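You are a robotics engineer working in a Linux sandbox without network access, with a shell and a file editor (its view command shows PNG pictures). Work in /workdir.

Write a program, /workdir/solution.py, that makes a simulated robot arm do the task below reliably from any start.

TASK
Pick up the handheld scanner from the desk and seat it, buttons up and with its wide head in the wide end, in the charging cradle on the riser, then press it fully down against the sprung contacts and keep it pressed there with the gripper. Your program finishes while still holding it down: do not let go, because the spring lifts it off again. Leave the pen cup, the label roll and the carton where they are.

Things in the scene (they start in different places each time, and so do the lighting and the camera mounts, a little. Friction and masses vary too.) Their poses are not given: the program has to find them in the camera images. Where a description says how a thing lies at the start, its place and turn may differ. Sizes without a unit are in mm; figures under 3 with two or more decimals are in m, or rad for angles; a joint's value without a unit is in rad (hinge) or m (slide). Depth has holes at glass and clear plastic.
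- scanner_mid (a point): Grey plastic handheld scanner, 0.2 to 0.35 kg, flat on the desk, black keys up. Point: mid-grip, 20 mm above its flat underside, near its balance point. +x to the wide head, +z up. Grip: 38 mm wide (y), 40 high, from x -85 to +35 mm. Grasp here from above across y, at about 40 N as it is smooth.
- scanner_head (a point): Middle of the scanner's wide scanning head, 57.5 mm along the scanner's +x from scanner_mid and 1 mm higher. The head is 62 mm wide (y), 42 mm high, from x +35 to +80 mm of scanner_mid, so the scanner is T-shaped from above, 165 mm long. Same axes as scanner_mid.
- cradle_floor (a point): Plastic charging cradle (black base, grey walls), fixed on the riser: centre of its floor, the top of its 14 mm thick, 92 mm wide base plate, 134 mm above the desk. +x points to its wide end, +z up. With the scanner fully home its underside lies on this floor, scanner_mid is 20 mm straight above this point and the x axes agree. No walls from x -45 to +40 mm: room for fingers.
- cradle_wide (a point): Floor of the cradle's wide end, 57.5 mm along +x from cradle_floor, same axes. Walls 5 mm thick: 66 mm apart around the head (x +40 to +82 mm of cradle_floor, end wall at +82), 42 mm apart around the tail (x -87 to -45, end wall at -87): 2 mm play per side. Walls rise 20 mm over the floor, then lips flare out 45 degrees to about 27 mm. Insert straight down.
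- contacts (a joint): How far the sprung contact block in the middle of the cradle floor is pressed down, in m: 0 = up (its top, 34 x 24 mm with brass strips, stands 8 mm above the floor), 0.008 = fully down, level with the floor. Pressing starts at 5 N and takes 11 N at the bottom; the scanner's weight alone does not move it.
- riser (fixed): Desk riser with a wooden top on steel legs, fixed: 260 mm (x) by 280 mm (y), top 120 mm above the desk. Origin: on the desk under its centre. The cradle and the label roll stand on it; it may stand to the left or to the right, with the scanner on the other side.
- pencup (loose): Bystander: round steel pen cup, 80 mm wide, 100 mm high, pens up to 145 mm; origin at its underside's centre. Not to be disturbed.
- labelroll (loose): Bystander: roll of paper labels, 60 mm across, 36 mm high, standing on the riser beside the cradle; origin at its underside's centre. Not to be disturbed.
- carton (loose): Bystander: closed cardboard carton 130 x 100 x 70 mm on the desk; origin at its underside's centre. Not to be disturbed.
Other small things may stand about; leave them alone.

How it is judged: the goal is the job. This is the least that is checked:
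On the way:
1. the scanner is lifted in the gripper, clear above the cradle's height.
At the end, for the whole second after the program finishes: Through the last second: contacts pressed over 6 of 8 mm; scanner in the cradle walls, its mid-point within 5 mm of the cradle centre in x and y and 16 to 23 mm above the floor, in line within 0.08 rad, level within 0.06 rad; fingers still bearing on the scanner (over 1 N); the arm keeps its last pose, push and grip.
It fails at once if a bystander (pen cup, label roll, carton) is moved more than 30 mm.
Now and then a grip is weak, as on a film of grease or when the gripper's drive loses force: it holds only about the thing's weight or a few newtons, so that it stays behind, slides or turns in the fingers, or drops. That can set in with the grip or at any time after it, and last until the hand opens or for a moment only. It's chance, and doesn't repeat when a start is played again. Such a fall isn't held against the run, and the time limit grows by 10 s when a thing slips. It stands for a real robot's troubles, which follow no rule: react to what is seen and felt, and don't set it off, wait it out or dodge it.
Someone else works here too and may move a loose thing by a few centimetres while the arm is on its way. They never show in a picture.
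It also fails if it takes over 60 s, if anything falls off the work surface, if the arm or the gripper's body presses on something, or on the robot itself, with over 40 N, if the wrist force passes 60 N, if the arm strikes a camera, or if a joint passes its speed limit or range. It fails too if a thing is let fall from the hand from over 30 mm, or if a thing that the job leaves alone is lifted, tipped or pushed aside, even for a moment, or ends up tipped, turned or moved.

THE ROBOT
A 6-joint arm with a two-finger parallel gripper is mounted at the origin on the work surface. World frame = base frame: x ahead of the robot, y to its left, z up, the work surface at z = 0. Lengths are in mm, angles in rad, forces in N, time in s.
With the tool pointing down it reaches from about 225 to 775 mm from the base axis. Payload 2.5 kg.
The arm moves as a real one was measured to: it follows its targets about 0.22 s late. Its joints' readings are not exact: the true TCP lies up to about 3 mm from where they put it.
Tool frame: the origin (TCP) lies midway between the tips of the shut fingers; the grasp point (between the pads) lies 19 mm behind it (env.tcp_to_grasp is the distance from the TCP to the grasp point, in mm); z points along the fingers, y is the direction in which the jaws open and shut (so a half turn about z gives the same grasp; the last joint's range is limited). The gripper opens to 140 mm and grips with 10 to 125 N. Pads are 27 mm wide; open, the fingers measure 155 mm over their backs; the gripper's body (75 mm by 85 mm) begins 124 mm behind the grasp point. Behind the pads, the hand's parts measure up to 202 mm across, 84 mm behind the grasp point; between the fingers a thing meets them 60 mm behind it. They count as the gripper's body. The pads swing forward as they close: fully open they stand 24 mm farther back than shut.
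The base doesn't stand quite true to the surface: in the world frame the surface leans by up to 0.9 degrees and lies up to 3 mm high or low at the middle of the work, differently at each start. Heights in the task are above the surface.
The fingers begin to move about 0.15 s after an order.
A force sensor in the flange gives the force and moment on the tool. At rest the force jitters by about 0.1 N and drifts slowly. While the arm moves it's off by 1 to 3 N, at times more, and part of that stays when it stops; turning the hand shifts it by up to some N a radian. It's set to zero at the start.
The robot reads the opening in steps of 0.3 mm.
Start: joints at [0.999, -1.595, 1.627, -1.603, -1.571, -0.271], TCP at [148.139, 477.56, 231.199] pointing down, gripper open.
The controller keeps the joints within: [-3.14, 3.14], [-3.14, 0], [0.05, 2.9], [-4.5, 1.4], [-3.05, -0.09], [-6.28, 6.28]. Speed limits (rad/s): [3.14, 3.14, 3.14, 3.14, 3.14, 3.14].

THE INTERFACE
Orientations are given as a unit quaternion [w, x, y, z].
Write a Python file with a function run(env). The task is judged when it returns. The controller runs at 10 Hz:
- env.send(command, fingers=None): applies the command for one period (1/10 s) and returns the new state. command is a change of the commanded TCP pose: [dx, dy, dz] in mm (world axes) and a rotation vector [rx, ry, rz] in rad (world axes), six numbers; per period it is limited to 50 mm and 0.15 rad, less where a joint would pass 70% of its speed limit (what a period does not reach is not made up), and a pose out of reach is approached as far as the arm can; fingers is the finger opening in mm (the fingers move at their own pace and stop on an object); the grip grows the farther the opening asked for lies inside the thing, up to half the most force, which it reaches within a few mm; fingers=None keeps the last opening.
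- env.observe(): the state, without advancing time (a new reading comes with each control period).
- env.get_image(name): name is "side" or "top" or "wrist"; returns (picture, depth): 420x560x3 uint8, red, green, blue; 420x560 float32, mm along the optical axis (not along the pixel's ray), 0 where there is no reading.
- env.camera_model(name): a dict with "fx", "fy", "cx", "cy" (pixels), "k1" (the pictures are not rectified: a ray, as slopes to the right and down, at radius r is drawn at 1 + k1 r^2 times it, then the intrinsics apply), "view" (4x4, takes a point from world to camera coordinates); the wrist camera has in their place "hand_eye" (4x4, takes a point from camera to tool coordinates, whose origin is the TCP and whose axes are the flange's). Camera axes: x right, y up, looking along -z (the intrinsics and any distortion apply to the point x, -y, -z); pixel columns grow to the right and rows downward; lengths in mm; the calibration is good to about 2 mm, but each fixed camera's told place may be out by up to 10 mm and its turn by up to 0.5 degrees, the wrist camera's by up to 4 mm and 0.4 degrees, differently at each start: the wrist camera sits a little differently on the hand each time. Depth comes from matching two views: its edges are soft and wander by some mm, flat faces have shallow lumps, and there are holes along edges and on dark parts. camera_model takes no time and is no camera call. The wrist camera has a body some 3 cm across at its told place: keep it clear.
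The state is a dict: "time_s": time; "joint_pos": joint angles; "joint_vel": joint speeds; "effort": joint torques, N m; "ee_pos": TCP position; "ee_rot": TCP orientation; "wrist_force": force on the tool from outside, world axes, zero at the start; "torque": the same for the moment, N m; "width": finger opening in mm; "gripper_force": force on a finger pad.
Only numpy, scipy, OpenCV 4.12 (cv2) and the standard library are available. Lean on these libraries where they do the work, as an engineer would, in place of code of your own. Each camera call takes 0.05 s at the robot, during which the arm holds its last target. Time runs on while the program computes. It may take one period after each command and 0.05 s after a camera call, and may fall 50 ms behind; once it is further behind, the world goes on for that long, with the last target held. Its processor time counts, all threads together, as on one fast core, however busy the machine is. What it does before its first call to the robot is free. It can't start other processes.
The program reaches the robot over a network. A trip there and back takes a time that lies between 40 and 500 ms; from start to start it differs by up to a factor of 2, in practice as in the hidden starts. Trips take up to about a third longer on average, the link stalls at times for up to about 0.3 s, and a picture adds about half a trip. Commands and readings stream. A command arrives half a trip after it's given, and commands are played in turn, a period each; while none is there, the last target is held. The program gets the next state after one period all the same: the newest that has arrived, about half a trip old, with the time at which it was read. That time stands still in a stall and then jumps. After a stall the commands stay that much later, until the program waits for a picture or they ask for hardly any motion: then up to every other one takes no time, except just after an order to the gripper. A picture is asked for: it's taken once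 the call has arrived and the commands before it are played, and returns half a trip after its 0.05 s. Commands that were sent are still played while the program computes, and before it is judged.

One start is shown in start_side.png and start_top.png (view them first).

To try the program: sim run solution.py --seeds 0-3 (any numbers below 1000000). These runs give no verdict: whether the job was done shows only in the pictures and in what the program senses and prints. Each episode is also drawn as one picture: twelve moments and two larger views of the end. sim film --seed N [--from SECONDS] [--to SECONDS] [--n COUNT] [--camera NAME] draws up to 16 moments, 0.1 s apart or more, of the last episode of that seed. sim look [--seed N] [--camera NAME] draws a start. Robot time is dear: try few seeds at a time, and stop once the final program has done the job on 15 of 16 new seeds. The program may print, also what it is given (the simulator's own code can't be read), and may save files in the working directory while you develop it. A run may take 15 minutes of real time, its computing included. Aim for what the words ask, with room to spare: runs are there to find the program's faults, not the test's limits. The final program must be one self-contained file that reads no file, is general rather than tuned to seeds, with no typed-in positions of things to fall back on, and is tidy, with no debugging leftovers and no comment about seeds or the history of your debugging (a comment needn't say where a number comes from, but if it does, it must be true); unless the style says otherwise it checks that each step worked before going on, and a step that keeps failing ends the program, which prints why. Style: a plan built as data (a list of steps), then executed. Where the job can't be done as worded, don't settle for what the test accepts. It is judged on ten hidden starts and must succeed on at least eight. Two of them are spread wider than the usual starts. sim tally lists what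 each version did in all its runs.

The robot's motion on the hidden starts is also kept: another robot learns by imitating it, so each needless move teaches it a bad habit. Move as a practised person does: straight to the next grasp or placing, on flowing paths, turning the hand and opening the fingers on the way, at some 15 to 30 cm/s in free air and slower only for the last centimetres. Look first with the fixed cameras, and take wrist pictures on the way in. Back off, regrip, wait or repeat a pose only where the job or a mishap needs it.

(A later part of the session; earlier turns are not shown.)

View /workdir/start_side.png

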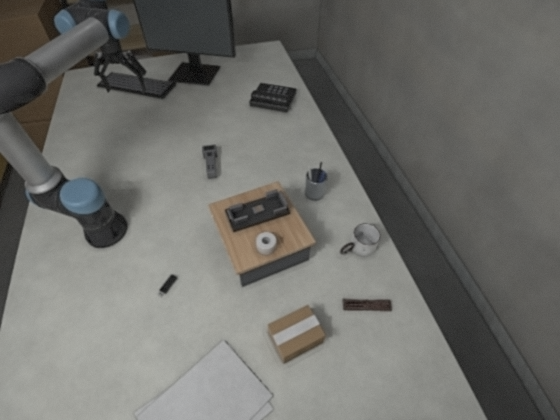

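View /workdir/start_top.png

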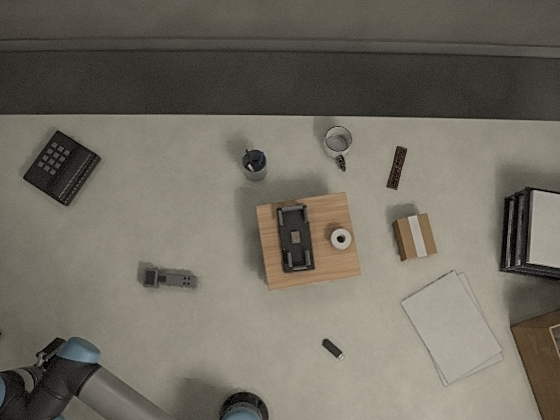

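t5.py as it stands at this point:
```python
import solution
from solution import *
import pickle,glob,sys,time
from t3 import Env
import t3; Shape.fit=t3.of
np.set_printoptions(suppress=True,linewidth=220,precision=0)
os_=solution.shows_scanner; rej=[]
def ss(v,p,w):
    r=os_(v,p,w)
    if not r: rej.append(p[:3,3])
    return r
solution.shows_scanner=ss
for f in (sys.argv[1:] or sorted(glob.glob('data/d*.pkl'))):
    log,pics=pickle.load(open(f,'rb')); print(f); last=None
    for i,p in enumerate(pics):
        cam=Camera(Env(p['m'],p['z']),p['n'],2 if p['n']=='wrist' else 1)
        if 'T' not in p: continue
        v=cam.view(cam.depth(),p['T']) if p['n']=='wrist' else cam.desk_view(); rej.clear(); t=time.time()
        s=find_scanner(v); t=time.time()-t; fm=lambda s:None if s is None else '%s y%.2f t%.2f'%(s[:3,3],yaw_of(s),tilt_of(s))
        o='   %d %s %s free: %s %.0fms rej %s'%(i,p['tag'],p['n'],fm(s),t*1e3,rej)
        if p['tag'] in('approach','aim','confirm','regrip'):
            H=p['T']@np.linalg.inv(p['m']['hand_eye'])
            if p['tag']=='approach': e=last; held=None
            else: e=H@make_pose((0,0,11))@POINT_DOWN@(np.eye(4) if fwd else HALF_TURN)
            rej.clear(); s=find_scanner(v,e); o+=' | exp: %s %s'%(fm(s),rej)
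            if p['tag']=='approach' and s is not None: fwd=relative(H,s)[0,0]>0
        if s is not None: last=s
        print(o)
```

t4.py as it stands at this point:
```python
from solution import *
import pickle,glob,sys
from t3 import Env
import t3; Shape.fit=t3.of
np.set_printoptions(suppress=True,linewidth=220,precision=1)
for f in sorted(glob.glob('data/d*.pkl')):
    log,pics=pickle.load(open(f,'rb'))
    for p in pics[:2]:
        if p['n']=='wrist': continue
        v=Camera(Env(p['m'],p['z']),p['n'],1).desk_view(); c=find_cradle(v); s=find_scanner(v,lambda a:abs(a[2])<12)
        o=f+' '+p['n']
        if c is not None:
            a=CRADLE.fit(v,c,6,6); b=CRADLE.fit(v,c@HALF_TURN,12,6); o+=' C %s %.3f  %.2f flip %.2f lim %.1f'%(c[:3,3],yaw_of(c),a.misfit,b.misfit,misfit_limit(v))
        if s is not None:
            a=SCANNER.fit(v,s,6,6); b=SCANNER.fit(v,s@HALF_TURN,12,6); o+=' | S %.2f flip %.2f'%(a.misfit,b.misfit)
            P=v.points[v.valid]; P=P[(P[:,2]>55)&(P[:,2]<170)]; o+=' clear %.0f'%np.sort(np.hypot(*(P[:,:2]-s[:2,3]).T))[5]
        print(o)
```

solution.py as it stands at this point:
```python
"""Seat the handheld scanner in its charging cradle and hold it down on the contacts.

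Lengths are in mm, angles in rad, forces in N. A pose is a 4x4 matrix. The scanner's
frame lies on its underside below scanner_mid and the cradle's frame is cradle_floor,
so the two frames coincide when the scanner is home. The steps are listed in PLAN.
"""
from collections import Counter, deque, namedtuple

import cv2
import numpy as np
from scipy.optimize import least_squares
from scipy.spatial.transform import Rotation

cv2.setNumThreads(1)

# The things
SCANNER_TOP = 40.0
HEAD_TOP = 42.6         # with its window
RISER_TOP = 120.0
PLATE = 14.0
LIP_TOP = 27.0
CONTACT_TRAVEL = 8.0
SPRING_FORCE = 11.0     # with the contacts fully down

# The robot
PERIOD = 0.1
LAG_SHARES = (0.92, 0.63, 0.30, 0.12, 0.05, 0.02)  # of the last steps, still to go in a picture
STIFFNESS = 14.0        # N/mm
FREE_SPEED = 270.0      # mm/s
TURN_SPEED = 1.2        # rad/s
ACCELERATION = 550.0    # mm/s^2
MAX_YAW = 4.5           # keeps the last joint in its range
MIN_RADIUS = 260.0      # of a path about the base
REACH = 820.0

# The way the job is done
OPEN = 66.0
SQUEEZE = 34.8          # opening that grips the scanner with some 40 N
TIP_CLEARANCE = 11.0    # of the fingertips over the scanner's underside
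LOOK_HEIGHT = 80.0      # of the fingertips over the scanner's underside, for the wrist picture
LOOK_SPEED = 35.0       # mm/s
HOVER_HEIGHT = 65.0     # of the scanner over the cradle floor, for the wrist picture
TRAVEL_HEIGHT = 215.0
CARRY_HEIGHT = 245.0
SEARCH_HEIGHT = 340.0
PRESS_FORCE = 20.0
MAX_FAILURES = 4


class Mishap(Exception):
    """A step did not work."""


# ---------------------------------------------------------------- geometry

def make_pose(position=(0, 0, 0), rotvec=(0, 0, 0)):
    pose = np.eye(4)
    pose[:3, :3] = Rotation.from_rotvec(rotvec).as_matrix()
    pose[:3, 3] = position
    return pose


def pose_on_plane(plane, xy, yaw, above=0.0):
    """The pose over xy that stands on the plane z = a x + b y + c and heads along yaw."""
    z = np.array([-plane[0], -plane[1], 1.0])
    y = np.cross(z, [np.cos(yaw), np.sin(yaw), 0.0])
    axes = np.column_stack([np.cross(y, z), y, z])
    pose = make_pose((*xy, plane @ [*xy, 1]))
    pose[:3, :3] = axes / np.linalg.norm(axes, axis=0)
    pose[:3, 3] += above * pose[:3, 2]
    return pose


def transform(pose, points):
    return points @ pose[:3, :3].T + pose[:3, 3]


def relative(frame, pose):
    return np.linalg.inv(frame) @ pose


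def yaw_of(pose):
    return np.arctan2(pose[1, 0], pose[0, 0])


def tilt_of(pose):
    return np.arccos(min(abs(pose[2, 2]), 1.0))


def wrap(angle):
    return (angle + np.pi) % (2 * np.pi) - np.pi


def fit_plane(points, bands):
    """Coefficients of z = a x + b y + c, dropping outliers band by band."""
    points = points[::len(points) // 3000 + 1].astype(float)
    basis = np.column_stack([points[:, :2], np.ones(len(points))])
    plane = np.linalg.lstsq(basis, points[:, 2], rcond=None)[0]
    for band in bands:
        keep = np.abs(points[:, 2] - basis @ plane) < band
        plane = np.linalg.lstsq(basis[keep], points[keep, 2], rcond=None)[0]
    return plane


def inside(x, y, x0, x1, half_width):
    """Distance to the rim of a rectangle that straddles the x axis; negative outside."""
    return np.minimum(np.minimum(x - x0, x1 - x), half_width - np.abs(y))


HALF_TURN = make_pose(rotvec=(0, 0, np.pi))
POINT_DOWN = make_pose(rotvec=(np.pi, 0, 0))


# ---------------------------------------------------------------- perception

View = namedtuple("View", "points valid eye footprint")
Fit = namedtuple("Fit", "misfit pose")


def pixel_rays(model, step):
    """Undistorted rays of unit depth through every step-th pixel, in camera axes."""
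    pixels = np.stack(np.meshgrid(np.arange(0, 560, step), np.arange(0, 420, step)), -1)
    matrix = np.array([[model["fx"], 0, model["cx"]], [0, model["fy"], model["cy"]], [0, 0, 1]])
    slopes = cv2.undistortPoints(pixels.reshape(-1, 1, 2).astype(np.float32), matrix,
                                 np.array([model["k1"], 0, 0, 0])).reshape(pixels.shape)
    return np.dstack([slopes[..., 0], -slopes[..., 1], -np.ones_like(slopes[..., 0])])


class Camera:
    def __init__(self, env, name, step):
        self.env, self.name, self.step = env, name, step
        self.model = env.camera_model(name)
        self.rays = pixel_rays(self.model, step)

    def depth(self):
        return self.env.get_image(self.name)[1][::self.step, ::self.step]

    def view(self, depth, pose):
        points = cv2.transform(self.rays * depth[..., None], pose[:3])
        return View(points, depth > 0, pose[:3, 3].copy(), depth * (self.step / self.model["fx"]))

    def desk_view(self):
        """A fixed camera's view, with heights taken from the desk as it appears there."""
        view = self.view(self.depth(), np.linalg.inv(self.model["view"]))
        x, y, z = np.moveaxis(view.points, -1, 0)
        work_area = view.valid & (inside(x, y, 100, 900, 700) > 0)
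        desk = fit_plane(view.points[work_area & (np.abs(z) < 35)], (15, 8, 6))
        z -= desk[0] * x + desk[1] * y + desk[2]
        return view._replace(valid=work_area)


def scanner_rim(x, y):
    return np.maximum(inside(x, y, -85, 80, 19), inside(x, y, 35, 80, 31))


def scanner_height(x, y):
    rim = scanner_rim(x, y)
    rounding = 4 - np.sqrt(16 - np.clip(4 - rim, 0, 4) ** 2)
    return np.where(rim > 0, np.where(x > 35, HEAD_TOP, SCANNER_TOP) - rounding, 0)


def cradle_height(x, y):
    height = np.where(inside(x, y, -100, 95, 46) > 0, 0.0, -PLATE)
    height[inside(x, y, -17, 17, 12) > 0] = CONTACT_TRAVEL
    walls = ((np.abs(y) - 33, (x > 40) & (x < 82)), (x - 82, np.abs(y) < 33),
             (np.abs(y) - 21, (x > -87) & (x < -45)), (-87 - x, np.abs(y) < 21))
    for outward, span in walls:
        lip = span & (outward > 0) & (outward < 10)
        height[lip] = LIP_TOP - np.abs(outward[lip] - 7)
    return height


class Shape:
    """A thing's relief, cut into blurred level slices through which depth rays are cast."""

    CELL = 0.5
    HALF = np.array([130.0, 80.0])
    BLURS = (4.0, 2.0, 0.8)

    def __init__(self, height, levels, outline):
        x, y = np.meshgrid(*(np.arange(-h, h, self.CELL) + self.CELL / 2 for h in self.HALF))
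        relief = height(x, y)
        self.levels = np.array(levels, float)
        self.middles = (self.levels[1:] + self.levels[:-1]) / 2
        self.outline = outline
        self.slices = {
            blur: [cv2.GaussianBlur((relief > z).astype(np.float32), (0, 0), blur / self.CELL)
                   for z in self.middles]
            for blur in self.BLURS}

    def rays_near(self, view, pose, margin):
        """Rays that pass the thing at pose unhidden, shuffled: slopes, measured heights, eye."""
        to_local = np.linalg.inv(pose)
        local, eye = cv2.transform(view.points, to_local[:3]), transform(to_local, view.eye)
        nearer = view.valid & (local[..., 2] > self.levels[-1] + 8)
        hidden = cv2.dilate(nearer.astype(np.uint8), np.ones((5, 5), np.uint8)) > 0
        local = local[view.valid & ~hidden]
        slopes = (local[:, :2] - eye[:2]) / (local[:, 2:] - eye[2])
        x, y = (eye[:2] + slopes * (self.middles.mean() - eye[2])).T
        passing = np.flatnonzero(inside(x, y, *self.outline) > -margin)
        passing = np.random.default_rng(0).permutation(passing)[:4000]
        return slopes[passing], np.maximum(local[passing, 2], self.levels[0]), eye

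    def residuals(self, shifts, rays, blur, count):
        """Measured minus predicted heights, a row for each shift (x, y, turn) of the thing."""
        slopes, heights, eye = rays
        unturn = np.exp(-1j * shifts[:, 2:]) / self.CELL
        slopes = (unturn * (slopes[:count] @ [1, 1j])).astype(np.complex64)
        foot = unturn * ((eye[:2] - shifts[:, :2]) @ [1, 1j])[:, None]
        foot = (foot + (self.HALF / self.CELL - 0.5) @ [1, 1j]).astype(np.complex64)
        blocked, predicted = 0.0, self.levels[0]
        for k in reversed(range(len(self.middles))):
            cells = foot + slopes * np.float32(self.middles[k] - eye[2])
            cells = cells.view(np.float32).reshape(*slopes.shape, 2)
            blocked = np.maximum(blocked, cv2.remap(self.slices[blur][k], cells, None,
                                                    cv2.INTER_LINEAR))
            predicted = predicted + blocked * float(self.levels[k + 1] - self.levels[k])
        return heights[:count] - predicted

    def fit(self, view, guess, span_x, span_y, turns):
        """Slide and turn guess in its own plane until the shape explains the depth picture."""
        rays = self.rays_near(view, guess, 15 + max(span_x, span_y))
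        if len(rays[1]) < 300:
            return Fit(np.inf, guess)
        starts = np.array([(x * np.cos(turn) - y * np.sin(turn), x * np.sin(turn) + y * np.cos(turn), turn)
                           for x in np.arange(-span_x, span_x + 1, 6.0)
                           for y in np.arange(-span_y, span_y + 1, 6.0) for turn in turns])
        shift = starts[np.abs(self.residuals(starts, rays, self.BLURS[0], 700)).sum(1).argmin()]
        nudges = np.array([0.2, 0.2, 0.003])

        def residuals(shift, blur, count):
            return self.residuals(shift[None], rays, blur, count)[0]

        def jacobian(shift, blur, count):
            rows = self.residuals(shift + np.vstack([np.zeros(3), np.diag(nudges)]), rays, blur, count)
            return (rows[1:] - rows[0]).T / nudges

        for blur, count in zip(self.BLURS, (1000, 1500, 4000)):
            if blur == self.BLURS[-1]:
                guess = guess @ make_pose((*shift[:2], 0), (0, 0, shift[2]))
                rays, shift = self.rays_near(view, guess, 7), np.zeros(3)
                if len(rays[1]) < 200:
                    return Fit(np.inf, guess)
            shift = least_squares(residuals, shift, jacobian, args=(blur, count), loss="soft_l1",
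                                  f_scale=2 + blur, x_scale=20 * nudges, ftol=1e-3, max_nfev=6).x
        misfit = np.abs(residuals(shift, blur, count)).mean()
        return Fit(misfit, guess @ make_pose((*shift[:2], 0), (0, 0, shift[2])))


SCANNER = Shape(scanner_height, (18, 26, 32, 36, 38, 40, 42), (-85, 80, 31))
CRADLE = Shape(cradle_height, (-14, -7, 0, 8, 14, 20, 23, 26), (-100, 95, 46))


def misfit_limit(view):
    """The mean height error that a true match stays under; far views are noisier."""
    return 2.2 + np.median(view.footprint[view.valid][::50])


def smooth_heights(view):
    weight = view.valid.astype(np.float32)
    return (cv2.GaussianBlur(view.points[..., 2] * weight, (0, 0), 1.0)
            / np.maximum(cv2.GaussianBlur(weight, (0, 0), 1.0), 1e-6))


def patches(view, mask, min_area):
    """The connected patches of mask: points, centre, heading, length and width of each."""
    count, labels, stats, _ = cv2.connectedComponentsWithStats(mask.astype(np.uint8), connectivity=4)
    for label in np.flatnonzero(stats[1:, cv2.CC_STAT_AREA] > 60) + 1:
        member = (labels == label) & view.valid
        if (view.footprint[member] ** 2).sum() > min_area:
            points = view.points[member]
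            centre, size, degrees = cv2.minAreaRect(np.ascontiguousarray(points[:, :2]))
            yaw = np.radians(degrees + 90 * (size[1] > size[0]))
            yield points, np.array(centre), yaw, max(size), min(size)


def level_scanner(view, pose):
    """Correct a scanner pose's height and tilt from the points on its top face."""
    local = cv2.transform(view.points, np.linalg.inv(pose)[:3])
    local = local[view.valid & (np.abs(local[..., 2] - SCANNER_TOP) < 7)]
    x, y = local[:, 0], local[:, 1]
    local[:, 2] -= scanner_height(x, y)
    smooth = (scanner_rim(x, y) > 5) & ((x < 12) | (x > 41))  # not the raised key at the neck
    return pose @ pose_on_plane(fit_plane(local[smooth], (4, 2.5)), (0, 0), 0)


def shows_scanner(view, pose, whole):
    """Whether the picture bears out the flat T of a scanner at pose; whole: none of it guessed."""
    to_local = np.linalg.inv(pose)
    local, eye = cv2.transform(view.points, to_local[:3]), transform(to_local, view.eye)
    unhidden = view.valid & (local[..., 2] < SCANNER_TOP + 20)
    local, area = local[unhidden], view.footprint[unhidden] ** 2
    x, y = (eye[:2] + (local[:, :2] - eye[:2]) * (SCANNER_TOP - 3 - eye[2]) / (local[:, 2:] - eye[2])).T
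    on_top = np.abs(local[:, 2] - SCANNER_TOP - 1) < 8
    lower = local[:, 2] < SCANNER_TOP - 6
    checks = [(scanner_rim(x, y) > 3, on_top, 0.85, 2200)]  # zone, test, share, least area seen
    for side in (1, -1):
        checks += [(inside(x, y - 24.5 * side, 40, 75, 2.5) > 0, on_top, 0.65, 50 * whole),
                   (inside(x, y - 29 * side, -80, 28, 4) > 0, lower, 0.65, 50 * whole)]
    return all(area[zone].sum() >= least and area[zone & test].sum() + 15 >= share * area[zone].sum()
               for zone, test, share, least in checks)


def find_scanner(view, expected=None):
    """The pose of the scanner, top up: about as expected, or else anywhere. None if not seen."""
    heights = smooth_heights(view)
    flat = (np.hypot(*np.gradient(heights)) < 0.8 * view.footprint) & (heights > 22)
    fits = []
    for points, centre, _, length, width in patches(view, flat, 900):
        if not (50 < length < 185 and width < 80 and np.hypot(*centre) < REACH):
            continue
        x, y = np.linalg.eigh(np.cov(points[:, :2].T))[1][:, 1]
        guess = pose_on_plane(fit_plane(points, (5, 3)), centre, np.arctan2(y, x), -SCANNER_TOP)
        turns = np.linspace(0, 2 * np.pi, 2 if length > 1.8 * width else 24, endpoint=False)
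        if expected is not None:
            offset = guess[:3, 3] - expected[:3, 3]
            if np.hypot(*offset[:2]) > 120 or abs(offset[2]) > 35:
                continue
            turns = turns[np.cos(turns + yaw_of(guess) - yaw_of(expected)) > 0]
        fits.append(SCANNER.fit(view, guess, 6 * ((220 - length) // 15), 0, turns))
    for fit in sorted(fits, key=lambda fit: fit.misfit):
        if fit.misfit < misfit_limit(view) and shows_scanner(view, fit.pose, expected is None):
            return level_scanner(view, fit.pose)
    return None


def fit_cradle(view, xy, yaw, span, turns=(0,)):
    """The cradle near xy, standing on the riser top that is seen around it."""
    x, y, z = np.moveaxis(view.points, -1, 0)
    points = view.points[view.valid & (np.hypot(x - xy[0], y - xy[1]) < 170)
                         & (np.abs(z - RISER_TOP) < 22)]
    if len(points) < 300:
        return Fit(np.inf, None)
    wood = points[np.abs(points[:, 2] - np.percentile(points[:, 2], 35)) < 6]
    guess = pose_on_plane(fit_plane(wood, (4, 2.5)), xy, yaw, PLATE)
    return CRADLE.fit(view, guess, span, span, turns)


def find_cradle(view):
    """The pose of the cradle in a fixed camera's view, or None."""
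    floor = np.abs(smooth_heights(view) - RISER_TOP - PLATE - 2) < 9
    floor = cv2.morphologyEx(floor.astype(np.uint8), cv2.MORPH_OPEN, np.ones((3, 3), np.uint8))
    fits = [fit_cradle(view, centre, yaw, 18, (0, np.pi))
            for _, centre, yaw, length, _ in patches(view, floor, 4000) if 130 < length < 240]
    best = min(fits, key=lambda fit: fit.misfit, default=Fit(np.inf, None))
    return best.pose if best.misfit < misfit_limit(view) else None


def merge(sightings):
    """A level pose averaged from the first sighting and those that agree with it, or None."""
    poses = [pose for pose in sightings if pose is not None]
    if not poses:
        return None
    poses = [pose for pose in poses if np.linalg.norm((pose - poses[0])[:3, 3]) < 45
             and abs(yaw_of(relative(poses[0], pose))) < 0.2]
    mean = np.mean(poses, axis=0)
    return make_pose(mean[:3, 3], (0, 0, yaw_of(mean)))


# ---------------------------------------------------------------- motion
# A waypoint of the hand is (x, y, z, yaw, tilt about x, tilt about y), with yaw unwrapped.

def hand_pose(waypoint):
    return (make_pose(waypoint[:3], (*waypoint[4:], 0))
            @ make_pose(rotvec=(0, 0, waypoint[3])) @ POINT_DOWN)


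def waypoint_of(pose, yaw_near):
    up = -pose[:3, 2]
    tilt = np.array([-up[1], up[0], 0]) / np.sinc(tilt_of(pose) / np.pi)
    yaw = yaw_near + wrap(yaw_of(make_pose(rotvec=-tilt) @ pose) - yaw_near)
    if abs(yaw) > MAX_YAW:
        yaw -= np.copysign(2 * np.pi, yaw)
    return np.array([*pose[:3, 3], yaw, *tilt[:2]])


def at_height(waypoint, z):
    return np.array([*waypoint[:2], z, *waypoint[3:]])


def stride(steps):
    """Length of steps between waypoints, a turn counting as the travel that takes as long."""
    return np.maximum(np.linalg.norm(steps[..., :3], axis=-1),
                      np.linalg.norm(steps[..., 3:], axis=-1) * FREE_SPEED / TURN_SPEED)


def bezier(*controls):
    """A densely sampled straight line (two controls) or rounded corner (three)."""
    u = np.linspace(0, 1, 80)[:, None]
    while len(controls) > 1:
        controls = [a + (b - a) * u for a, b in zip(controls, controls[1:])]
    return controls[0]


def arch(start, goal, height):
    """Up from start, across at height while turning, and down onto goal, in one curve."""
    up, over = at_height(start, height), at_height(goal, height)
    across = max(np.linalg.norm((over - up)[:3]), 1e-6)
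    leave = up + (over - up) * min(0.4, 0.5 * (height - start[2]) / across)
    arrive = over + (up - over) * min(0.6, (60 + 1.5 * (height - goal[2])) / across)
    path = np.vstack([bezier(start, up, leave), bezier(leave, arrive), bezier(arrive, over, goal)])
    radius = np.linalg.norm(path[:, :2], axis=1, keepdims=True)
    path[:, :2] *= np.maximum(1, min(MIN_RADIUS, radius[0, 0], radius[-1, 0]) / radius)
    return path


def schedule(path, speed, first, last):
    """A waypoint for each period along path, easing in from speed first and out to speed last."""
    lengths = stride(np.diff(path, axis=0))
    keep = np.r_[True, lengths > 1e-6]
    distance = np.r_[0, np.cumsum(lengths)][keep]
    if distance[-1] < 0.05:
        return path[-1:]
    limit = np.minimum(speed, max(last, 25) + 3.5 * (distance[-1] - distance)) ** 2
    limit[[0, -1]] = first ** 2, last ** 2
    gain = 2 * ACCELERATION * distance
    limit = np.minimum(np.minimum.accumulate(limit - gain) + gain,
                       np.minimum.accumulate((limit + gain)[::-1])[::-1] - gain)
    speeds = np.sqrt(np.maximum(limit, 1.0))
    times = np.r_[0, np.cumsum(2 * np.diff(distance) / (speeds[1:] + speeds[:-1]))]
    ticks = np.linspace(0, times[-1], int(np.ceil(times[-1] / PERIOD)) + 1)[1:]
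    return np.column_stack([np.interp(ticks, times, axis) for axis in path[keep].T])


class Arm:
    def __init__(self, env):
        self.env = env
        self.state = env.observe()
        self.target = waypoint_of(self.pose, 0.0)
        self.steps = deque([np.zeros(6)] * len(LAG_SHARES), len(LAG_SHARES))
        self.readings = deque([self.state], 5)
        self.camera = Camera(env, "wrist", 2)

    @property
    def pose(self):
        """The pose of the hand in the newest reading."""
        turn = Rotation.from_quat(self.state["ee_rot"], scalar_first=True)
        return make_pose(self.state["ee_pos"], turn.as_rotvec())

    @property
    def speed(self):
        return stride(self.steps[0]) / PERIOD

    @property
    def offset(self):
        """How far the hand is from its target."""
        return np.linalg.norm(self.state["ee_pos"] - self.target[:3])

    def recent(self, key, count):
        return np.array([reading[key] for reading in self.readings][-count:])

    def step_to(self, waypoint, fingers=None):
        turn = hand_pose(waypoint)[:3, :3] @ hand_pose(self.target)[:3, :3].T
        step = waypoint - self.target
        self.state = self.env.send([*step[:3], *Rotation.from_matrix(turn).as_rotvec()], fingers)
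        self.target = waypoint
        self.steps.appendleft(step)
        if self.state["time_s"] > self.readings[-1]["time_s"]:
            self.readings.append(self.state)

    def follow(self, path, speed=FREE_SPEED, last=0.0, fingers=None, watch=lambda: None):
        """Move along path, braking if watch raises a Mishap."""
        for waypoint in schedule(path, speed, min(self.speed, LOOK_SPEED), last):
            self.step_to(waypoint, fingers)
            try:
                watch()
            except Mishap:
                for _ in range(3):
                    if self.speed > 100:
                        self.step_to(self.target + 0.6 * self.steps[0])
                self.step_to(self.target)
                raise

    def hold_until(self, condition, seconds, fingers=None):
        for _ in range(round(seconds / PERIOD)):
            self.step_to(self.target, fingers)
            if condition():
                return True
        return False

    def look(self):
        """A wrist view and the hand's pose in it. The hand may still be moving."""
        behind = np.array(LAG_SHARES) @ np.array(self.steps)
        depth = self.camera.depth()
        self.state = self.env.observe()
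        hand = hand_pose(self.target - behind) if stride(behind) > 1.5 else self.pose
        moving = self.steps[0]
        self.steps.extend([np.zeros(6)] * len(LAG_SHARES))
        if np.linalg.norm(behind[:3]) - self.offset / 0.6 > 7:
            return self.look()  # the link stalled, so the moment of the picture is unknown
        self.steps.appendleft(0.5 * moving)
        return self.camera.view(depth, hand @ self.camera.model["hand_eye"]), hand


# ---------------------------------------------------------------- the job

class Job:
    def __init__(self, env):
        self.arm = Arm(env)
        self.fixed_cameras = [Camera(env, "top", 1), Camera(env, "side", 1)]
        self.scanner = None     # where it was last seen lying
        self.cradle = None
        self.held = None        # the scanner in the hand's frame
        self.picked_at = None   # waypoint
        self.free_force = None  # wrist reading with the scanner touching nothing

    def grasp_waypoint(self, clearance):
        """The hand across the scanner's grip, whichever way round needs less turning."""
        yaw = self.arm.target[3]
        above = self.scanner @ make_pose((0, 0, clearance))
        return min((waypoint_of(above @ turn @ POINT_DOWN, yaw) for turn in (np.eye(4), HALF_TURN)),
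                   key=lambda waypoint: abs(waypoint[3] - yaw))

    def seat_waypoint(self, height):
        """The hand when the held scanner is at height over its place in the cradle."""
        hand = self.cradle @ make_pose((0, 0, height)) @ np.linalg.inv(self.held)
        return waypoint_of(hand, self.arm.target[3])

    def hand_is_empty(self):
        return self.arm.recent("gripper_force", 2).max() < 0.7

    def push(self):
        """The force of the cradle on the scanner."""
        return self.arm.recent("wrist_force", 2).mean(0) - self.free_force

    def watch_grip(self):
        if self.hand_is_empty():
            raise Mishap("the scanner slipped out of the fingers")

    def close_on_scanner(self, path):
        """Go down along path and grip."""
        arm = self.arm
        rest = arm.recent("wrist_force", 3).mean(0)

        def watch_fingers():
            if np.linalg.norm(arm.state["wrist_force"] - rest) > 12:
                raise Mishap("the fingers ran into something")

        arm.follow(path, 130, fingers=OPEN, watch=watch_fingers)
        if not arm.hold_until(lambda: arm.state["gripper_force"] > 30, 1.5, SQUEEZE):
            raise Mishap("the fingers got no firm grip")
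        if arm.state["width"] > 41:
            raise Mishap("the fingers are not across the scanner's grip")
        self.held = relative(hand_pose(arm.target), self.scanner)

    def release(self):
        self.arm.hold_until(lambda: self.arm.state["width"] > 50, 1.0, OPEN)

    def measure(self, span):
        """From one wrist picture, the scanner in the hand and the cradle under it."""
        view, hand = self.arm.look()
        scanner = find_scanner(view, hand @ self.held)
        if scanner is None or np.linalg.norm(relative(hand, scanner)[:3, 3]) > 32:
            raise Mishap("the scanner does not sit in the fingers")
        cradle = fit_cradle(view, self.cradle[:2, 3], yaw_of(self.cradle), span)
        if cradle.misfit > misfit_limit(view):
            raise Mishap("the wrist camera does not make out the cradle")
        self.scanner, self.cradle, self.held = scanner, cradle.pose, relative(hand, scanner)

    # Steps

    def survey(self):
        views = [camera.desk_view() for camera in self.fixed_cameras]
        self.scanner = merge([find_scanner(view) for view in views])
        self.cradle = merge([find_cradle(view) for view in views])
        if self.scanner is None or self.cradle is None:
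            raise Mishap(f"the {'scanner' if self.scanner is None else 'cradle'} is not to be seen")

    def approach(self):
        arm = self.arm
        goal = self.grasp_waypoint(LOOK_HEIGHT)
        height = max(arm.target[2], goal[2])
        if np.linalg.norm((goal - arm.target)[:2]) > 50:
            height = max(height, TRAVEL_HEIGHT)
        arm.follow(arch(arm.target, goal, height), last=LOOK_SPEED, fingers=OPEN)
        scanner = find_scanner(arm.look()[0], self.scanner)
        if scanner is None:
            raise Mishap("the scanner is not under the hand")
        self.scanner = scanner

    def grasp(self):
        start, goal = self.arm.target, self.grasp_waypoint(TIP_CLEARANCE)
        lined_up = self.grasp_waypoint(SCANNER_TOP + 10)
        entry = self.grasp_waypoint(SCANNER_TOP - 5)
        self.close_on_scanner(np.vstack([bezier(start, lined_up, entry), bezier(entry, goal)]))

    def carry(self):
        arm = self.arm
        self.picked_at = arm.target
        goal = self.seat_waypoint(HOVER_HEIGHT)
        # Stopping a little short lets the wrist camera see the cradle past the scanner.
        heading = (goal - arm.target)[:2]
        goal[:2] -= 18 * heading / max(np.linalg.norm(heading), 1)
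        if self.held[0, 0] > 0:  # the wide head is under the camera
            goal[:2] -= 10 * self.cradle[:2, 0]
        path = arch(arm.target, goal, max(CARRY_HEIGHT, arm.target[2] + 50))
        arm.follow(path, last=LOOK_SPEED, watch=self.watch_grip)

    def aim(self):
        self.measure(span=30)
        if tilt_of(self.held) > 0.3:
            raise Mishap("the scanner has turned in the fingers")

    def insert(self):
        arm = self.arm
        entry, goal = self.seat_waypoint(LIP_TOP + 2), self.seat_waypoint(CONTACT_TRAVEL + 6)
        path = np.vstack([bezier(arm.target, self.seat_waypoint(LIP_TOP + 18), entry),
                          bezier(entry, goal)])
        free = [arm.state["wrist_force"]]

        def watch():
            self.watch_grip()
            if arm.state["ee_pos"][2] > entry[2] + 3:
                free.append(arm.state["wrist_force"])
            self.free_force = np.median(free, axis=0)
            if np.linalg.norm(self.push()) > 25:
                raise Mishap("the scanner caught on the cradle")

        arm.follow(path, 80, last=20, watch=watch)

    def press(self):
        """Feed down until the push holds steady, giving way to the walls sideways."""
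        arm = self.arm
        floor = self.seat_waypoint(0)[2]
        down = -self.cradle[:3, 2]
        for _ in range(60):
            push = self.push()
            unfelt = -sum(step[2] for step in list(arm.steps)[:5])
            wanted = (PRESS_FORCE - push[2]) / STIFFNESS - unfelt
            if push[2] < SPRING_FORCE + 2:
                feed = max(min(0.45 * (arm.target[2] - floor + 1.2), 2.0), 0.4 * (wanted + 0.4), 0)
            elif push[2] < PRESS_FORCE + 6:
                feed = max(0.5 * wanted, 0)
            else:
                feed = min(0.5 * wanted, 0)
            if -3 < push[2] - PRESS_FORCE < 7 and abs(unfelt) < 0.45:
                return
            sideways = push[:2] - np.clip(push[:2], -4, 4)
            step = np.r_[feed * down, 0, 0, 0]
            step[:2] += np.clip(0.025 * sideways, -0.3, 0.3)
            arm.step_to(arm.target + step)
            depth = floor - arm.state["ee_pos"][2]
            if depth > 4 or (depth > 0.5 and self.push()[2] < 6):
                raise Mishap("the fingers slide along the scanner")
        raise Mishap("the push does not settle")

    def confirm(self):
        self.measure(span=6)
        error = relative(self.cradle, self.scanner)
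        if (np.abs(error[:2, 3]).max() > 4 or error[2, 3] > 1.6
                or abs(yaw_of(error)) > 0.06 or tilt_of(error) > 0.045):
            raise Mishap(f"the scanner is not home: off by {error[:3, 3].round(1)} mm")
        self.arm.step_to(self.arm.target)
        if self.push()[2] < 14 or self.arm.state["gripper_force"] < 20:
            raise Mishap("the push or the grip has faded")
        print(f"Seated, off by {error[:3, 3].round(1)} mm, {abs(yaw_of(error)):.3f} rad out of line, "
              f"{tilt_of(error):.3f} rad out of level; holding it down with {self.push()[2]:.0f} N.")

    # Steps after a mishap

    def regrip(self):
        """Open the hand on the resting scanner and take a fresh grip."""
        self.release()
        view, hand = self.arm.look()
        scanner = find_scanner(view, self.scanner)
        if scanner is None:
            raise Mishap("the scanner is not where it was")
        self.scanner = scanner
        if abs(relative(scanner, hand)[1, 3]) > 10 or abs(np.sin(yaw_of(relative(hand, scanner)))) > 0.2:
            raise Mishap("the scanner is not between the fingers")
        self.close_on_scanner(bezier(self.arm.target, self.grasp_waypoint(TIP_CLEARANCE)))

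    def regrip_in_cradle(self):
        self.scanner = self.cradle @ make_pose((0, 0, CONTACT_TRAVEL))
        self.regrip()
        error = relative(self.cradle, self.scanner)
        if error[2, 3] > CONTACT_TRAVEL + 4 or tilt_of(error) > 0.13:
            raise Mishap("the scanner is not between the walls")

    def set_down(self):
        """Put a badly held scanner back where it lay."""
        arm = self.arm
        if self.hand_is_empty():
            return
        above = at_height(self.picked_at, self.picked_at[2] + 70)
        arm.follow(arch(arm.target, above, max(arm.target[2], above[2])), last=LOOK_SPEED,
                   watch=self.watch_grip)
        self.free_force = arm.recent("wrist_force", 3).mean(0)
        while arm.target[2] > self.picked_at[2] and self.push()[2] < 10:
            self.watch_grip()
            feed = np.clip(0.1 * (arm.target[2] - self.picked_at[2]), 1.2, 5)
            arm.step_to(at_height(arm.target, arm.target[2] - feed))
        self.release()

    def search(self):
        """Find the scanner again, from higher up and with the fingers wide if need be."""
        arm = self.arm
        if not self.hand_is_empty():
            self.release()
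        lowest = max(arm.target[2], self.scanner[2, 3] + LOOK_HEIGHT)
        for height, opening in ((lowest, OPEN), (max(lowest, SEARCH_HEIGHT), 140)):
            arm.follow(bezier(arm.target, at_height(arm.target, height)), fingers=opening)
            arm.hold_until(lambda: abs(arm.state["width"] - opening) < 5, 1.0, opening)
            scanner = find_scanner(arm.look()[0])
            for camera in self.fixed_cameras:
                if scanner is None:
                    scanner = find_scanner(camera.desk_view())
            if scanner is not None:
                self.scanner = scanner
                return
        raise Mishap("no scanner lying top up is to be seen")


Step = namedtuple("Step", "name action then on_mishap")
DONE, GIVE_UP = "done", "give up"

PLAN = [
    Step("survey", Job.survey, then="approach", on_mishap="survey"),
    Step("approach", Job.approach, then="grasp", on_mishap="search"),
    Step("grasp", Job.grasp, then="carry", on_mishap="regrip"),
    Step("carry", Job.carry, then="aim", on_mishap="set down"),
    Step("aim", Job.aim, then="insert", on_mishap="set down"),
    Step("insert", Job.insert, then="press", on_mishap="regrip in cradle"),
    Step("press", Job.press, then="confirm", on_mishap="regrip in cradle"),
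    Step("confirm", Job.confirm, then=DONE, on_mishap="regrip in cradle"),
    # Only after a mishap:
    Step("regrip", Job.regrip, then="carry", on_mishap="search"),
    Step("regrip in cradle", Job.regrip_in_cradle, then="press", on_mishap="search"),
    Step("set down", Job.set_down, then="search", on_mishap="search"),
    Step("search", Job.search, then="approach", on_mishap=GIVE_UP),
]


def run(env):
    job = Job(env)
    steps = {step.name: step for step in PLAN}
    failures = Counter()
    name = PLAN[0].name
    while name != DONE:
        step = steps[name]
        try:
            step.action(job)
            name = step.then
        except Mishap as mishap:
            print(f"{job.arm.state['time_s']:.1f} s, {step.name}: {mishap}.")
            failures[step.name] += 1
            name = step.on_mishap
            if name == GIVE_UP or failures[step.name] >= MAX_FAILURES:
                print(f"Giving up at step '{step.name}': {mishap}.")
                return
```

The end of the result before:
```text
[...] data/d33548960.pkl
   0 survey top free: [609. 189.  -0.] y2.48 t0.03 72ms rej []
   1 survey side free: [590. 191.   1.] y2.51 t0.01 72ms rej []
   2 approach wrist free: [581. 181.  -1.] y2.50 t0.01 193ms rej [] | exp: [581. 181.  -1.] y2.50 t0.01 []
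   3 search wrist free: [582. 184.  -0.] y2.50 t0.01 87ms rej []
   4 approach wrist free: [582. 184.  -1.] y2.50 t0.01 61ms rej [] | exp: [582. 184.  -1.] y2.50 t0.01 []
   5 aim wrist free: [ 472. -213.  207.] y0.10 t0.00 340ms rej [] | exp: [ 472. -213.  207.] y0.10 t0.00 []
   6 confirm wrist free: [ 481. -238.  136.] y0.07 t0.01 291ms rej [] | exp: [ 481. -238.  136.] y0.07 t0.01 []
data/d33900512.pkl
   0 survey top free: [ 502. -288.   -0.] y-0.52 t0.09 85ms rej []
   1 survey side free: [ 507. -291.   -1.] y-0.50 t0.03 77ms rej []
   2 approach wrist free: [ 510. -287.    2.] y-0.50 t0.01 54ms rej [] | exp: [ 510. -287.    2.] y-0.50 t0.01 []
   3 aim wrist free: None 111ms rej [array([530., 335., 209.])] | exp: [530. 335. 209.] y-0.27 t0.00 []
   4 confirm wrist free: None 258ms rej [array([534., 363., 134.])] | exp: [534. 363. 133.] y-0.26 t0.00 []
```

```bash
cd /workdir; python3 - <<'E'
s=open('solution.py').read()
def rep(a,b):
    global s
    assert s.count(a)==1,a
    s=s.replace(a,b)
a=s.index('def shows_scanner'); b=s.index('def fit_cradle')
s=s[:a]+'''def shows_scanner(view, pose, whole):
    """Whether the picture bears out a scanner's flat T at pose; if whole, on both of its sides."""
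    to_local = np.linalg.inv(pose)
    local, eye = cv2.transform(view.points, to_local[:3]), transform(to_local, view.eye)
    unhidden = view.valid & (local[..., 2] < SCANNER_TOP + 20)
    rays, z, pixel = local[unhidden] - eye, local[unhidden][:, 2], view.footprint[unhidden]
    x, y = (eye[:2] + rays[:, :2] * (SCANNER_TOP - 3 - eye[2]) / rays[:, 2:]).T
    on_top = np.abs(z - SCANNER_TOP - 1) < 3 + 4 * pixel
    lower = z < SCANNER_TOP - 6
    checks = [(scanner_rim(x, y) > 3, on_top, 0.85, 2200)]  # zone, test, share, least area seen
    for side in (1, -1):
        checks += [(inside(x, y - 24 * side, 40, 75, 2.5) > 0, on_top, 0.6, 50 * whole),
                   (inside(x, y - 29 * side, -80, 28, 4) > 0, lower, 0.6, 50 * whole)]
    for zone, test, share, least in checks:
        seen, agreeing = np.sum(pixel[zone] ** 2), np.sum(pixel[zone & test] ** 2)
        if seen < least or agreeing + 15 < share * seen:
            return False
    return True


def find_scanner(view, expected=None):
    """The pose of the scanner, top up: about as expected, or else anywhere. None if not seen."""
    heights = smooth_heights(view)
    flat = (np.hypot(*np.gradient(heights)) < 0.8 * view.footprint) & (heights > 22)
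    candidates = [patch for patch in patches(view, flat, 900)
                  if 50 < patch.length < 185 and patch.width < 80 and np.hypot(*patch.centre) < REACH]
    for patch in sorted(candidates, key=lambda patch: abs(patch.length - 140)):
        guess = pose_on_plane(fit_plane(patch.points, (5, 3)), patch.centre, patch.yaw, -SCANNER_TOP)
        slender = patch.length > 1.8 * patch.width
        turns = np.linspace(0, 2 * np.pi, 2 if slender else 24, endpoint=False)
        if expected is not None:
            offset = guess[:3, 3] - expected[:3, 3]
            if np.hypot(*offset[:2]) > 120 or abs(offset[2]) > 35:
                continue
            turns = turns[np.cos(turns + patch.yaw - yaw_of(expected)) > (0 if slender else 0.8)]
        fit = SCANNER.fit(view, guess, 6 * ((220 - patch.length) // 15), 0, turns)
        if fit.misfit < misfit_limit(view) and shows_scanner(view, fit.pose, expected is None):
            return level_scanner(view, fit.pose)
    return None


'''+s[b:]
a=s.index('def patches'); b=s.index('def level_scanner')
s=s[:a]+'''def patches(view, mask, min_area):
    """The connected patches of mask, measured along and across their main axis."""
    _, labels, stats, _ = cv2.connectedComponentsWithStats(mask.astype(np.uint8), connectivity=4)
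    for label in np.flatnonzero(stats[1:, cv2.CC_STAT_AREA] > 60) + 1:
        member = (labels == label) & view.valid
        if np.sum(view.footprint[member] ** 2) > min_area:
            points = view.points[member]
            axes = np.linalg.eigh(np.cov(points[:, :2].T))[1]
            low, high = np.percentile(points[:, :2] @ axes, (0.5, 99.5), axis=0)
            yield Patch(points, axes @ (low + high) / 2, np.arctan2(axes[1, 1], axes[0, 1]), *(high - low))


'''+s[b:]
rep('''Fit = namedtuple("Fit", "misfit pose")
''','''Fit = namedtuple("Fit", "misfit pose")
Patch = namedtuple("Patch", "points centre yaw width length")
''')
rep('''    fits = [fit_cradle(view, centre, yaw, 18, (0, np.pi))
            for _, centre, yaw, length, _ in patches(view, floor, 4000) if 130 < length < 240]''','''    fits = [fit_cradle(view, patch.centre, patch.yaw, 24, (0, np.pi))
            for patch in patches(view, floor, 4000) if 110 < patch.length < 240]''')
open('solution.py','w').write(s)
E
OMP_NUM_THREADS=1 python3 t5.py | cut -c1-150; sed -i 's/find_scanner(v,lambda a:abs(a\[2\])<12)/find_scanner(v)/; s/,6,6)/,6,6,(0,))/g; s/,12,6)/,12,6,(0,))/g' t4.py; python3 t4.py
```

```text
data/d13808576.pkl
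   0 survey top free: [ 487. -217.   -2.] y0.19 t0.04 97ms rej []
   1 survey side free: [ 498. -205.   -0.] y0.18 t0.01 89ms rej []
   2 approach wrist free: [ 494. -212.    6.] y0.20 t0.01 58ms rej [] | exp: [ 494. -212.    6.] y0.20 t0.01 []
   3 search wrist free: [475. 125. 148.] y-0.20 t0.22 189ms rej [array([474.,  61.,  87.])]
   4 approach wrist free: [473. 121. 150.] y-0.19 t0.20 182ms rej [] | exp: [473. 121. 150.] y-0.19 t0.20 []
   5 search wrist free: [470. 122. 149.] y-0.20 t0.21 180ms rej []
   6 search top free: None 206ms rej []
   7 search side free: None 137ms rej [array([484., 113., 555.])]
   8 search wrist free: [470. 122. 148.] y-0.20 t0.21 174ms rej []
   9 search top free: None 200ms rej []
   10 search side free: None 143ms rej [array([498., 106., 555.])]
   11 search wrist free: [470. 122. 148.] y-0.21 t0.21 191ms rej []
   12 search top free: None 202ms rej []
   13 search side free: None 145ms rej [array([483., 116., 556.])]
   14 search wrist free: [473. 122. 150.] y-0.20 t0.19 187ms rej []
   15 search top free: None 200ms rej []
   16 search side free: None 138ms rej [array([484., 115., 556.])]
data/d14346944.pkl
   0 survey top free: [ 592. -236.    1.] y0.48 t0.04 79ms rej []
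   1 survey side free: [ 592. -246.   -0.] y0.46 t0.01 76ms rej []
   2 approach wrist free: [ 604. -219.    0.] y0.48 t0.01 65ms rej [] | exp: [ 604. -219.    0.] y0.48 t0.01 []
   3 aim wrist free: [450. 153. 209.] y0.12 t0.00 115ms rej [] | exp: [450. 153. 209.] y0.12 t0.00 []
   4 confirm wrist free: [450. 182. 135.] y0.12 t0.01 55ms rej [] | exp: [450. 182. 135.] y0.12 t0.01 []
data/d14376960.pkl
   0 survey top free: [548. 142.   0.] y3.10 t0.05 70ms rej []
   1 survey side free: [556. 149.  -0.] y3.11 t0.04 70ms rej []
   2 approach wrist free: [542. 173.   0.] y3.08 t0.02 54ms rej [] | exp: [542. 173.   0.] y3.08 t0.02 []
   3 aim wrist free: [528. -62. 207.] y0.09 t0.00 94ms rej [] | exp: [528. -62. 207.] y0.09 t0.00 []
   4 confirm wrist free: [523. -80. 133.] y0.05 t0.02 57ms rej [] | exp: [523. -80. 133.] y0.05 t0.02 []
data/d20299680.pkl
   0 survey top free: [447. 364.  -0.] y0.20 t0.04 80ms rej []
   1 approach wrist free: [452. 354.   4.] y0.21 t0.01 54ms rej [] | exp: [452. 354.   4.] y0.21 t0.01 []
   2 aim wrist free: [ 384. -102.  209.] y0.22 t0.00 108ms rej [] | exp: [ 384. -102.  209.] y0.22 t0.00 []
   3 confirm wrist free: [ 403. -145.  137.] y0.24 t0.01 69ms rej [] | exp: [ 403. -145.  137.] y0.24 t0.01 []
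data/d23020224.pkl
   0 survey top free: [ 580. -256.   -1.] y-0.88 t0.04 93ms rej []
   1 survey side free: [ 598. -261.   -0.] y-0.90 t0.01 73ms rej []
   2 approach wrist free: [ 599. -256.   -3.] y-0.88 t0.01 55ms rej [] | exp: [ 599. -256.   -3.] y-0.88 t0.01 []
   3 aim wrist free: [465. 115. 208.] y-0.24 t0.00 124ms rej [] | exp: [465. 115. 208.] y-0.24 t0.00 []
   4 regrip wrist free: [465. 140. 136.] y-0.25 t0.01 137ms rej [] | exp: [465. 140. 136.] y-0.25 t0.01 []
   5 confirm wrist free: [465. 141. 128.] y-0.25 t0.01 53ms rej [] | exp: [465. 141. 128.] y-0.25 t0.01 []
data/d23944768.pkl
   0 survey top free: [578. 231.  -1.] y0.49 t0.07 85ms rej []
   1 survey side free: [571. 242.  -1.] y0.49 t0.11 61ms rej []
   2 approach wrist free: [579. 239.   6.] y0.49 t0.01 95ms rej [] | exp: [579. 239.   6.] y0.49 t0.01 []
   3 aim wrist free: [ 454. -235.  208.] y-0.21 t0.01 90ms rej [] | exp: [ 454. -235.  208.] y-0.21 t0.01 []
   4 confirm wrist free: [ 463. -262.  134.] y-0.21 t0.01 53ms rej [] | exp: [ 463. -262.  134.] y-0.21 t0.01 []
data/d24422304.pkl
   0 survey top free: [649. 108.  -1.] y0.35 t0.02 73ms rej []
   1 survey side free: [648. 105.  -1.] y0.33 t0.05 65ms rej []
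   2 approach wrist free: [657. 110.   1.] y0.37 t0.01 52ms rej [] | exp: [657. 110.   1.] y0.37 t0.01 []
   3 aim wrist free: [ 398. -164.  208.] y-0.14 t0.00 59ms rej [] | exp: [ 398. -164.  208.] y-0.14 t0.00 []
   4 confirm wrist free: [ 403. -184.  131.] y-0.15 t0.01 60ms rej [] | exp: [ 403. -184.  131.] y-0.15 t0.01 []
data/d25336960.pkl
   0 survey top free: [490. 167.   1.] y1.13 t0.06 86ms rej []
   1 survey side free: [478. 163.  -1.] y1.14 t0.01 77ms rej []
   2 approach wrist free: [491. 167.   1.] y1.13 t0.01 70ms rej [] | exp: [491. 167.   1.] y1.13 t0.01 []
   3 search wrist free: [491. 168.   1.] y1.13 t0.01 55ms rej []
   4 approach wrist free: [491. 168.   1.] y1.13 t0.01 62ms rej [] | exp: [491. 168.   1.] y1.13 t0.01 []
   5 aim wrist free: [ 554. -120.  207.] y-0.25 t0.00 83ms rej [] | exp: [ 554. -120.  207.] y-0.25 t0.00 []
   6 confirm wrist free: [ 579. -152.  138.] y-0.27 t0.01 57ms rej [] | exp: [ 579. -152.  138.] y-0.27 t0.01 []
data/d25515168.pkl
   0 survey top free: [ 492. -194.   -2.] y-1.59 t0.12 73ms rej []
   1 survey side free: [ 492. -188.   -1.] y-1.58 t0.02 70ms rej []
   2 approach wrist free: [ 495. -198.    0.] y-1.57 t0.01 57ms rej [] | exp: [ 495. -198.    0.] y-1.57 t0.01 []
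   3 search wrist free: None 176ms rej [array([451., -70.,   2.])]
   5 approach wrist free: [448. -70.   2.] y-1.06 t0.01 50ms rej [] | exp: None []
   6 aim wrist free: None 275ms rej [array([535., 299., 209.]), array([535., 299., 209.])] | exp: [535. 299. 209.] y-0.18 t0.00 []
   7 confirm wrist free: None 230ms rej [array([542., 317., 137.])] | exp: [542. 317. 137.] y-0.20 t0.01 []
data/d30008512.pkl
   0 survey top free: [ 463. -281.   -1.] y-2.84 t0.04 78ms rej []
   1 approach wrist free: [ 474. -296.   -3.] y-2.80 t0.01 51ms rej [] | exp: [ 474. -296.   -3.] y-2.80 t0.01 []
   2 aim wrist free: [583. 174. 213.] y-0.34 t0.00 58ms rej [] | exp: [583. 174. 213.] y-0.34 t0.00 []
   3 confirm wrist free: [565. 208. 136.] y-0.25 t0.02 61ms rej [] | exp: [565. 208. 136.] y-0.25 t0.02 []
data/d33548960.pkl
   0 survey top free: [609. 189.  -0.] y2.48 t0.03 80ms rej []
   1 survey side free: [590. 191.   1.] y2.52 t0.01 78ms rej []
   2 approach wrist free: [581. 181.  -1.] y2.50 t0.01 65ms rej [] | exp: [581. 181.  -1.] y2.50 t0.01 []
   3 search wrist free: [582. 184.  -0.] y2.50 t0.01 59ms rej []
   4 approach wrist free: [582. 184.  -1.] y2.50 t0.01 51ms rej [] | exp: [582. 184.  -1.] y2.50 t0.01 []
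   5 aim wrist free: [ 472. -213.  207.] y0.10 t0.00 113ms rej [] | exp: [ 472. -213.  207.] y0.10 t0.00 []
   6 confirm wrist free: [ 480. -238.  136.] y0.07 t0.01 56ms rej [] | exp: [ 480. -238.  136.] y0.07 t0.01 []
data/d33900512.pkl
   0 survey top free: [ 502. -288.   -0.] y-0.52 t0.09 71ms rej []
   1 survey side free: [ 507. -291.   -1.] y-0.50 t0.03 65ms rej []
   2 approach wrist free: [ 510. -287.    2.] y-0.50 t0.01 53ms rej [] | exp: [ 510. -287.    2.] y-0.50 t0.01 []
   3 aim wrist free: [530. 335. 209.] y-0.27 t0.00 93ms rej [] | exp: [530. 335. 209.] y-0.27 t0.00 []
   4 confirm wrist free: [534. 363. 133.] y-0.26 t0.00 58ms rej [] | exp: [534. 363. 133.] y-0.26 t0.00 []
data/d13808576.pkl top C [483.  193.3 133. ] -0.152  3.79 flip 5.93 lim 5.4 | S 2.64 flip 5.67 clear 248
data/d13808576.pkl side C [495.  206.8 134.7] -0.189  2.95 flip 5.07 lim 5.4 | S 2.00 flip 5.30 clear 244
data/d14346944.pkl top | S 2.74 flip 5.40 clear 219
data/d14346944.pkl side C [448.2 169.9 134.2] 0.097  3.18 flip 5.55 lim 5.4 | S 2.29 flip 5.34 clear 209
data/d14376960.pkl top C [522.2 -89.3 133.3] 0.041  3.89 flip 6.37 lim 5.4 | S 2.58 flip 5.30 clear 126
data/d14376960.pkl side C [527.7 -78.2 134.6] 0.039  2.64 flip 5.35 lim 5.3 | S 2.57 flip 4.13 clear 100
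data/d20299680.pkl top C [ 394.8 -131.2  132.9] 0.216  3.92 flip 6.60 lim 5.4 | S 3.46 flip 5.77 clear 299
data/d23020224.pkl top | S 2.65 flip 5.70 clear 204
data/d23020224.pkl side C [462.1 134.6 134.1] -0.236  2.63 flip 5.26 lim 5.4 | S 2.02 flip 5.12 clear 195
data/d23944768.pkl top | S 2.87 flip 5.24 clear 238
data/d23944768.pkl side C [ 456.2 -255.2  133.4] -0.212  2.23 flip 5.69 lim 5.3 | S 2.27 flip 5.17 clear 242
data/d24422304.pkl top C [ 393.3 -181.7  133.1] -0.149  3.65 flip 6.14 lim 5.4 | S 2.56 flip 6.11 clear 118
data/d24422304.pkl side C [ 393.6 -181.3  133.4] -0.133  2.45 flip 5.67 lim 5.3 | S 2.21 flip 5.00 clear 115
data/d25336960.pkl top C [ 573.2 -144.7  132.8] -0.275  4.21 flip 6.47 lim 5.4 | S 2.63 flip 5.73 clear 173
data/d25336960.pkl side C [ 565.6 -147.4  133.6] -0.252  2.54 flip 5.55 lim 5.3 | S 2.07 flip 5.55 clear 164
data/d25515168.pkl top C [542.1 319.8 134.3] -0.185  3.95 flip 6.22 lim 5.4 | S 2.93 flip 5.22 clear 267
data/d25515168.pkl side C [537.7 328.5 135.5] -0.165  3.56 flip 5.70 lim 5.4 | S 1.94 flip 5.45 clear 269
data/d30008512.pkl top | S 2.84 flip 5.22 clear 155
data/d33548960.pkl top C [ 484.9 -234.4  133.1] 0.056  3.77 flip 6.42 lim 5.4 | S 2.46 flip 5.57 clear 183
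data/d33548960.pkl side C [ 468.9 -230.3  132.9] 0.084  2.50 flip 5.75 lim 5.2 | S 2.40 flip 5.55 clear 189
data/d33900512.pkl top C [531.7 361.2 134. ] -0.288  4.02 flip 5.92 lim 5.4 | S 2.62 flip 5.40 clear 195
data/d33900512.pkl side C [528.1 355.2 136.1] -0.251  3.66 flip 5.81 lim 5.4 | S 1.74 flip 4.98 clear 195
```

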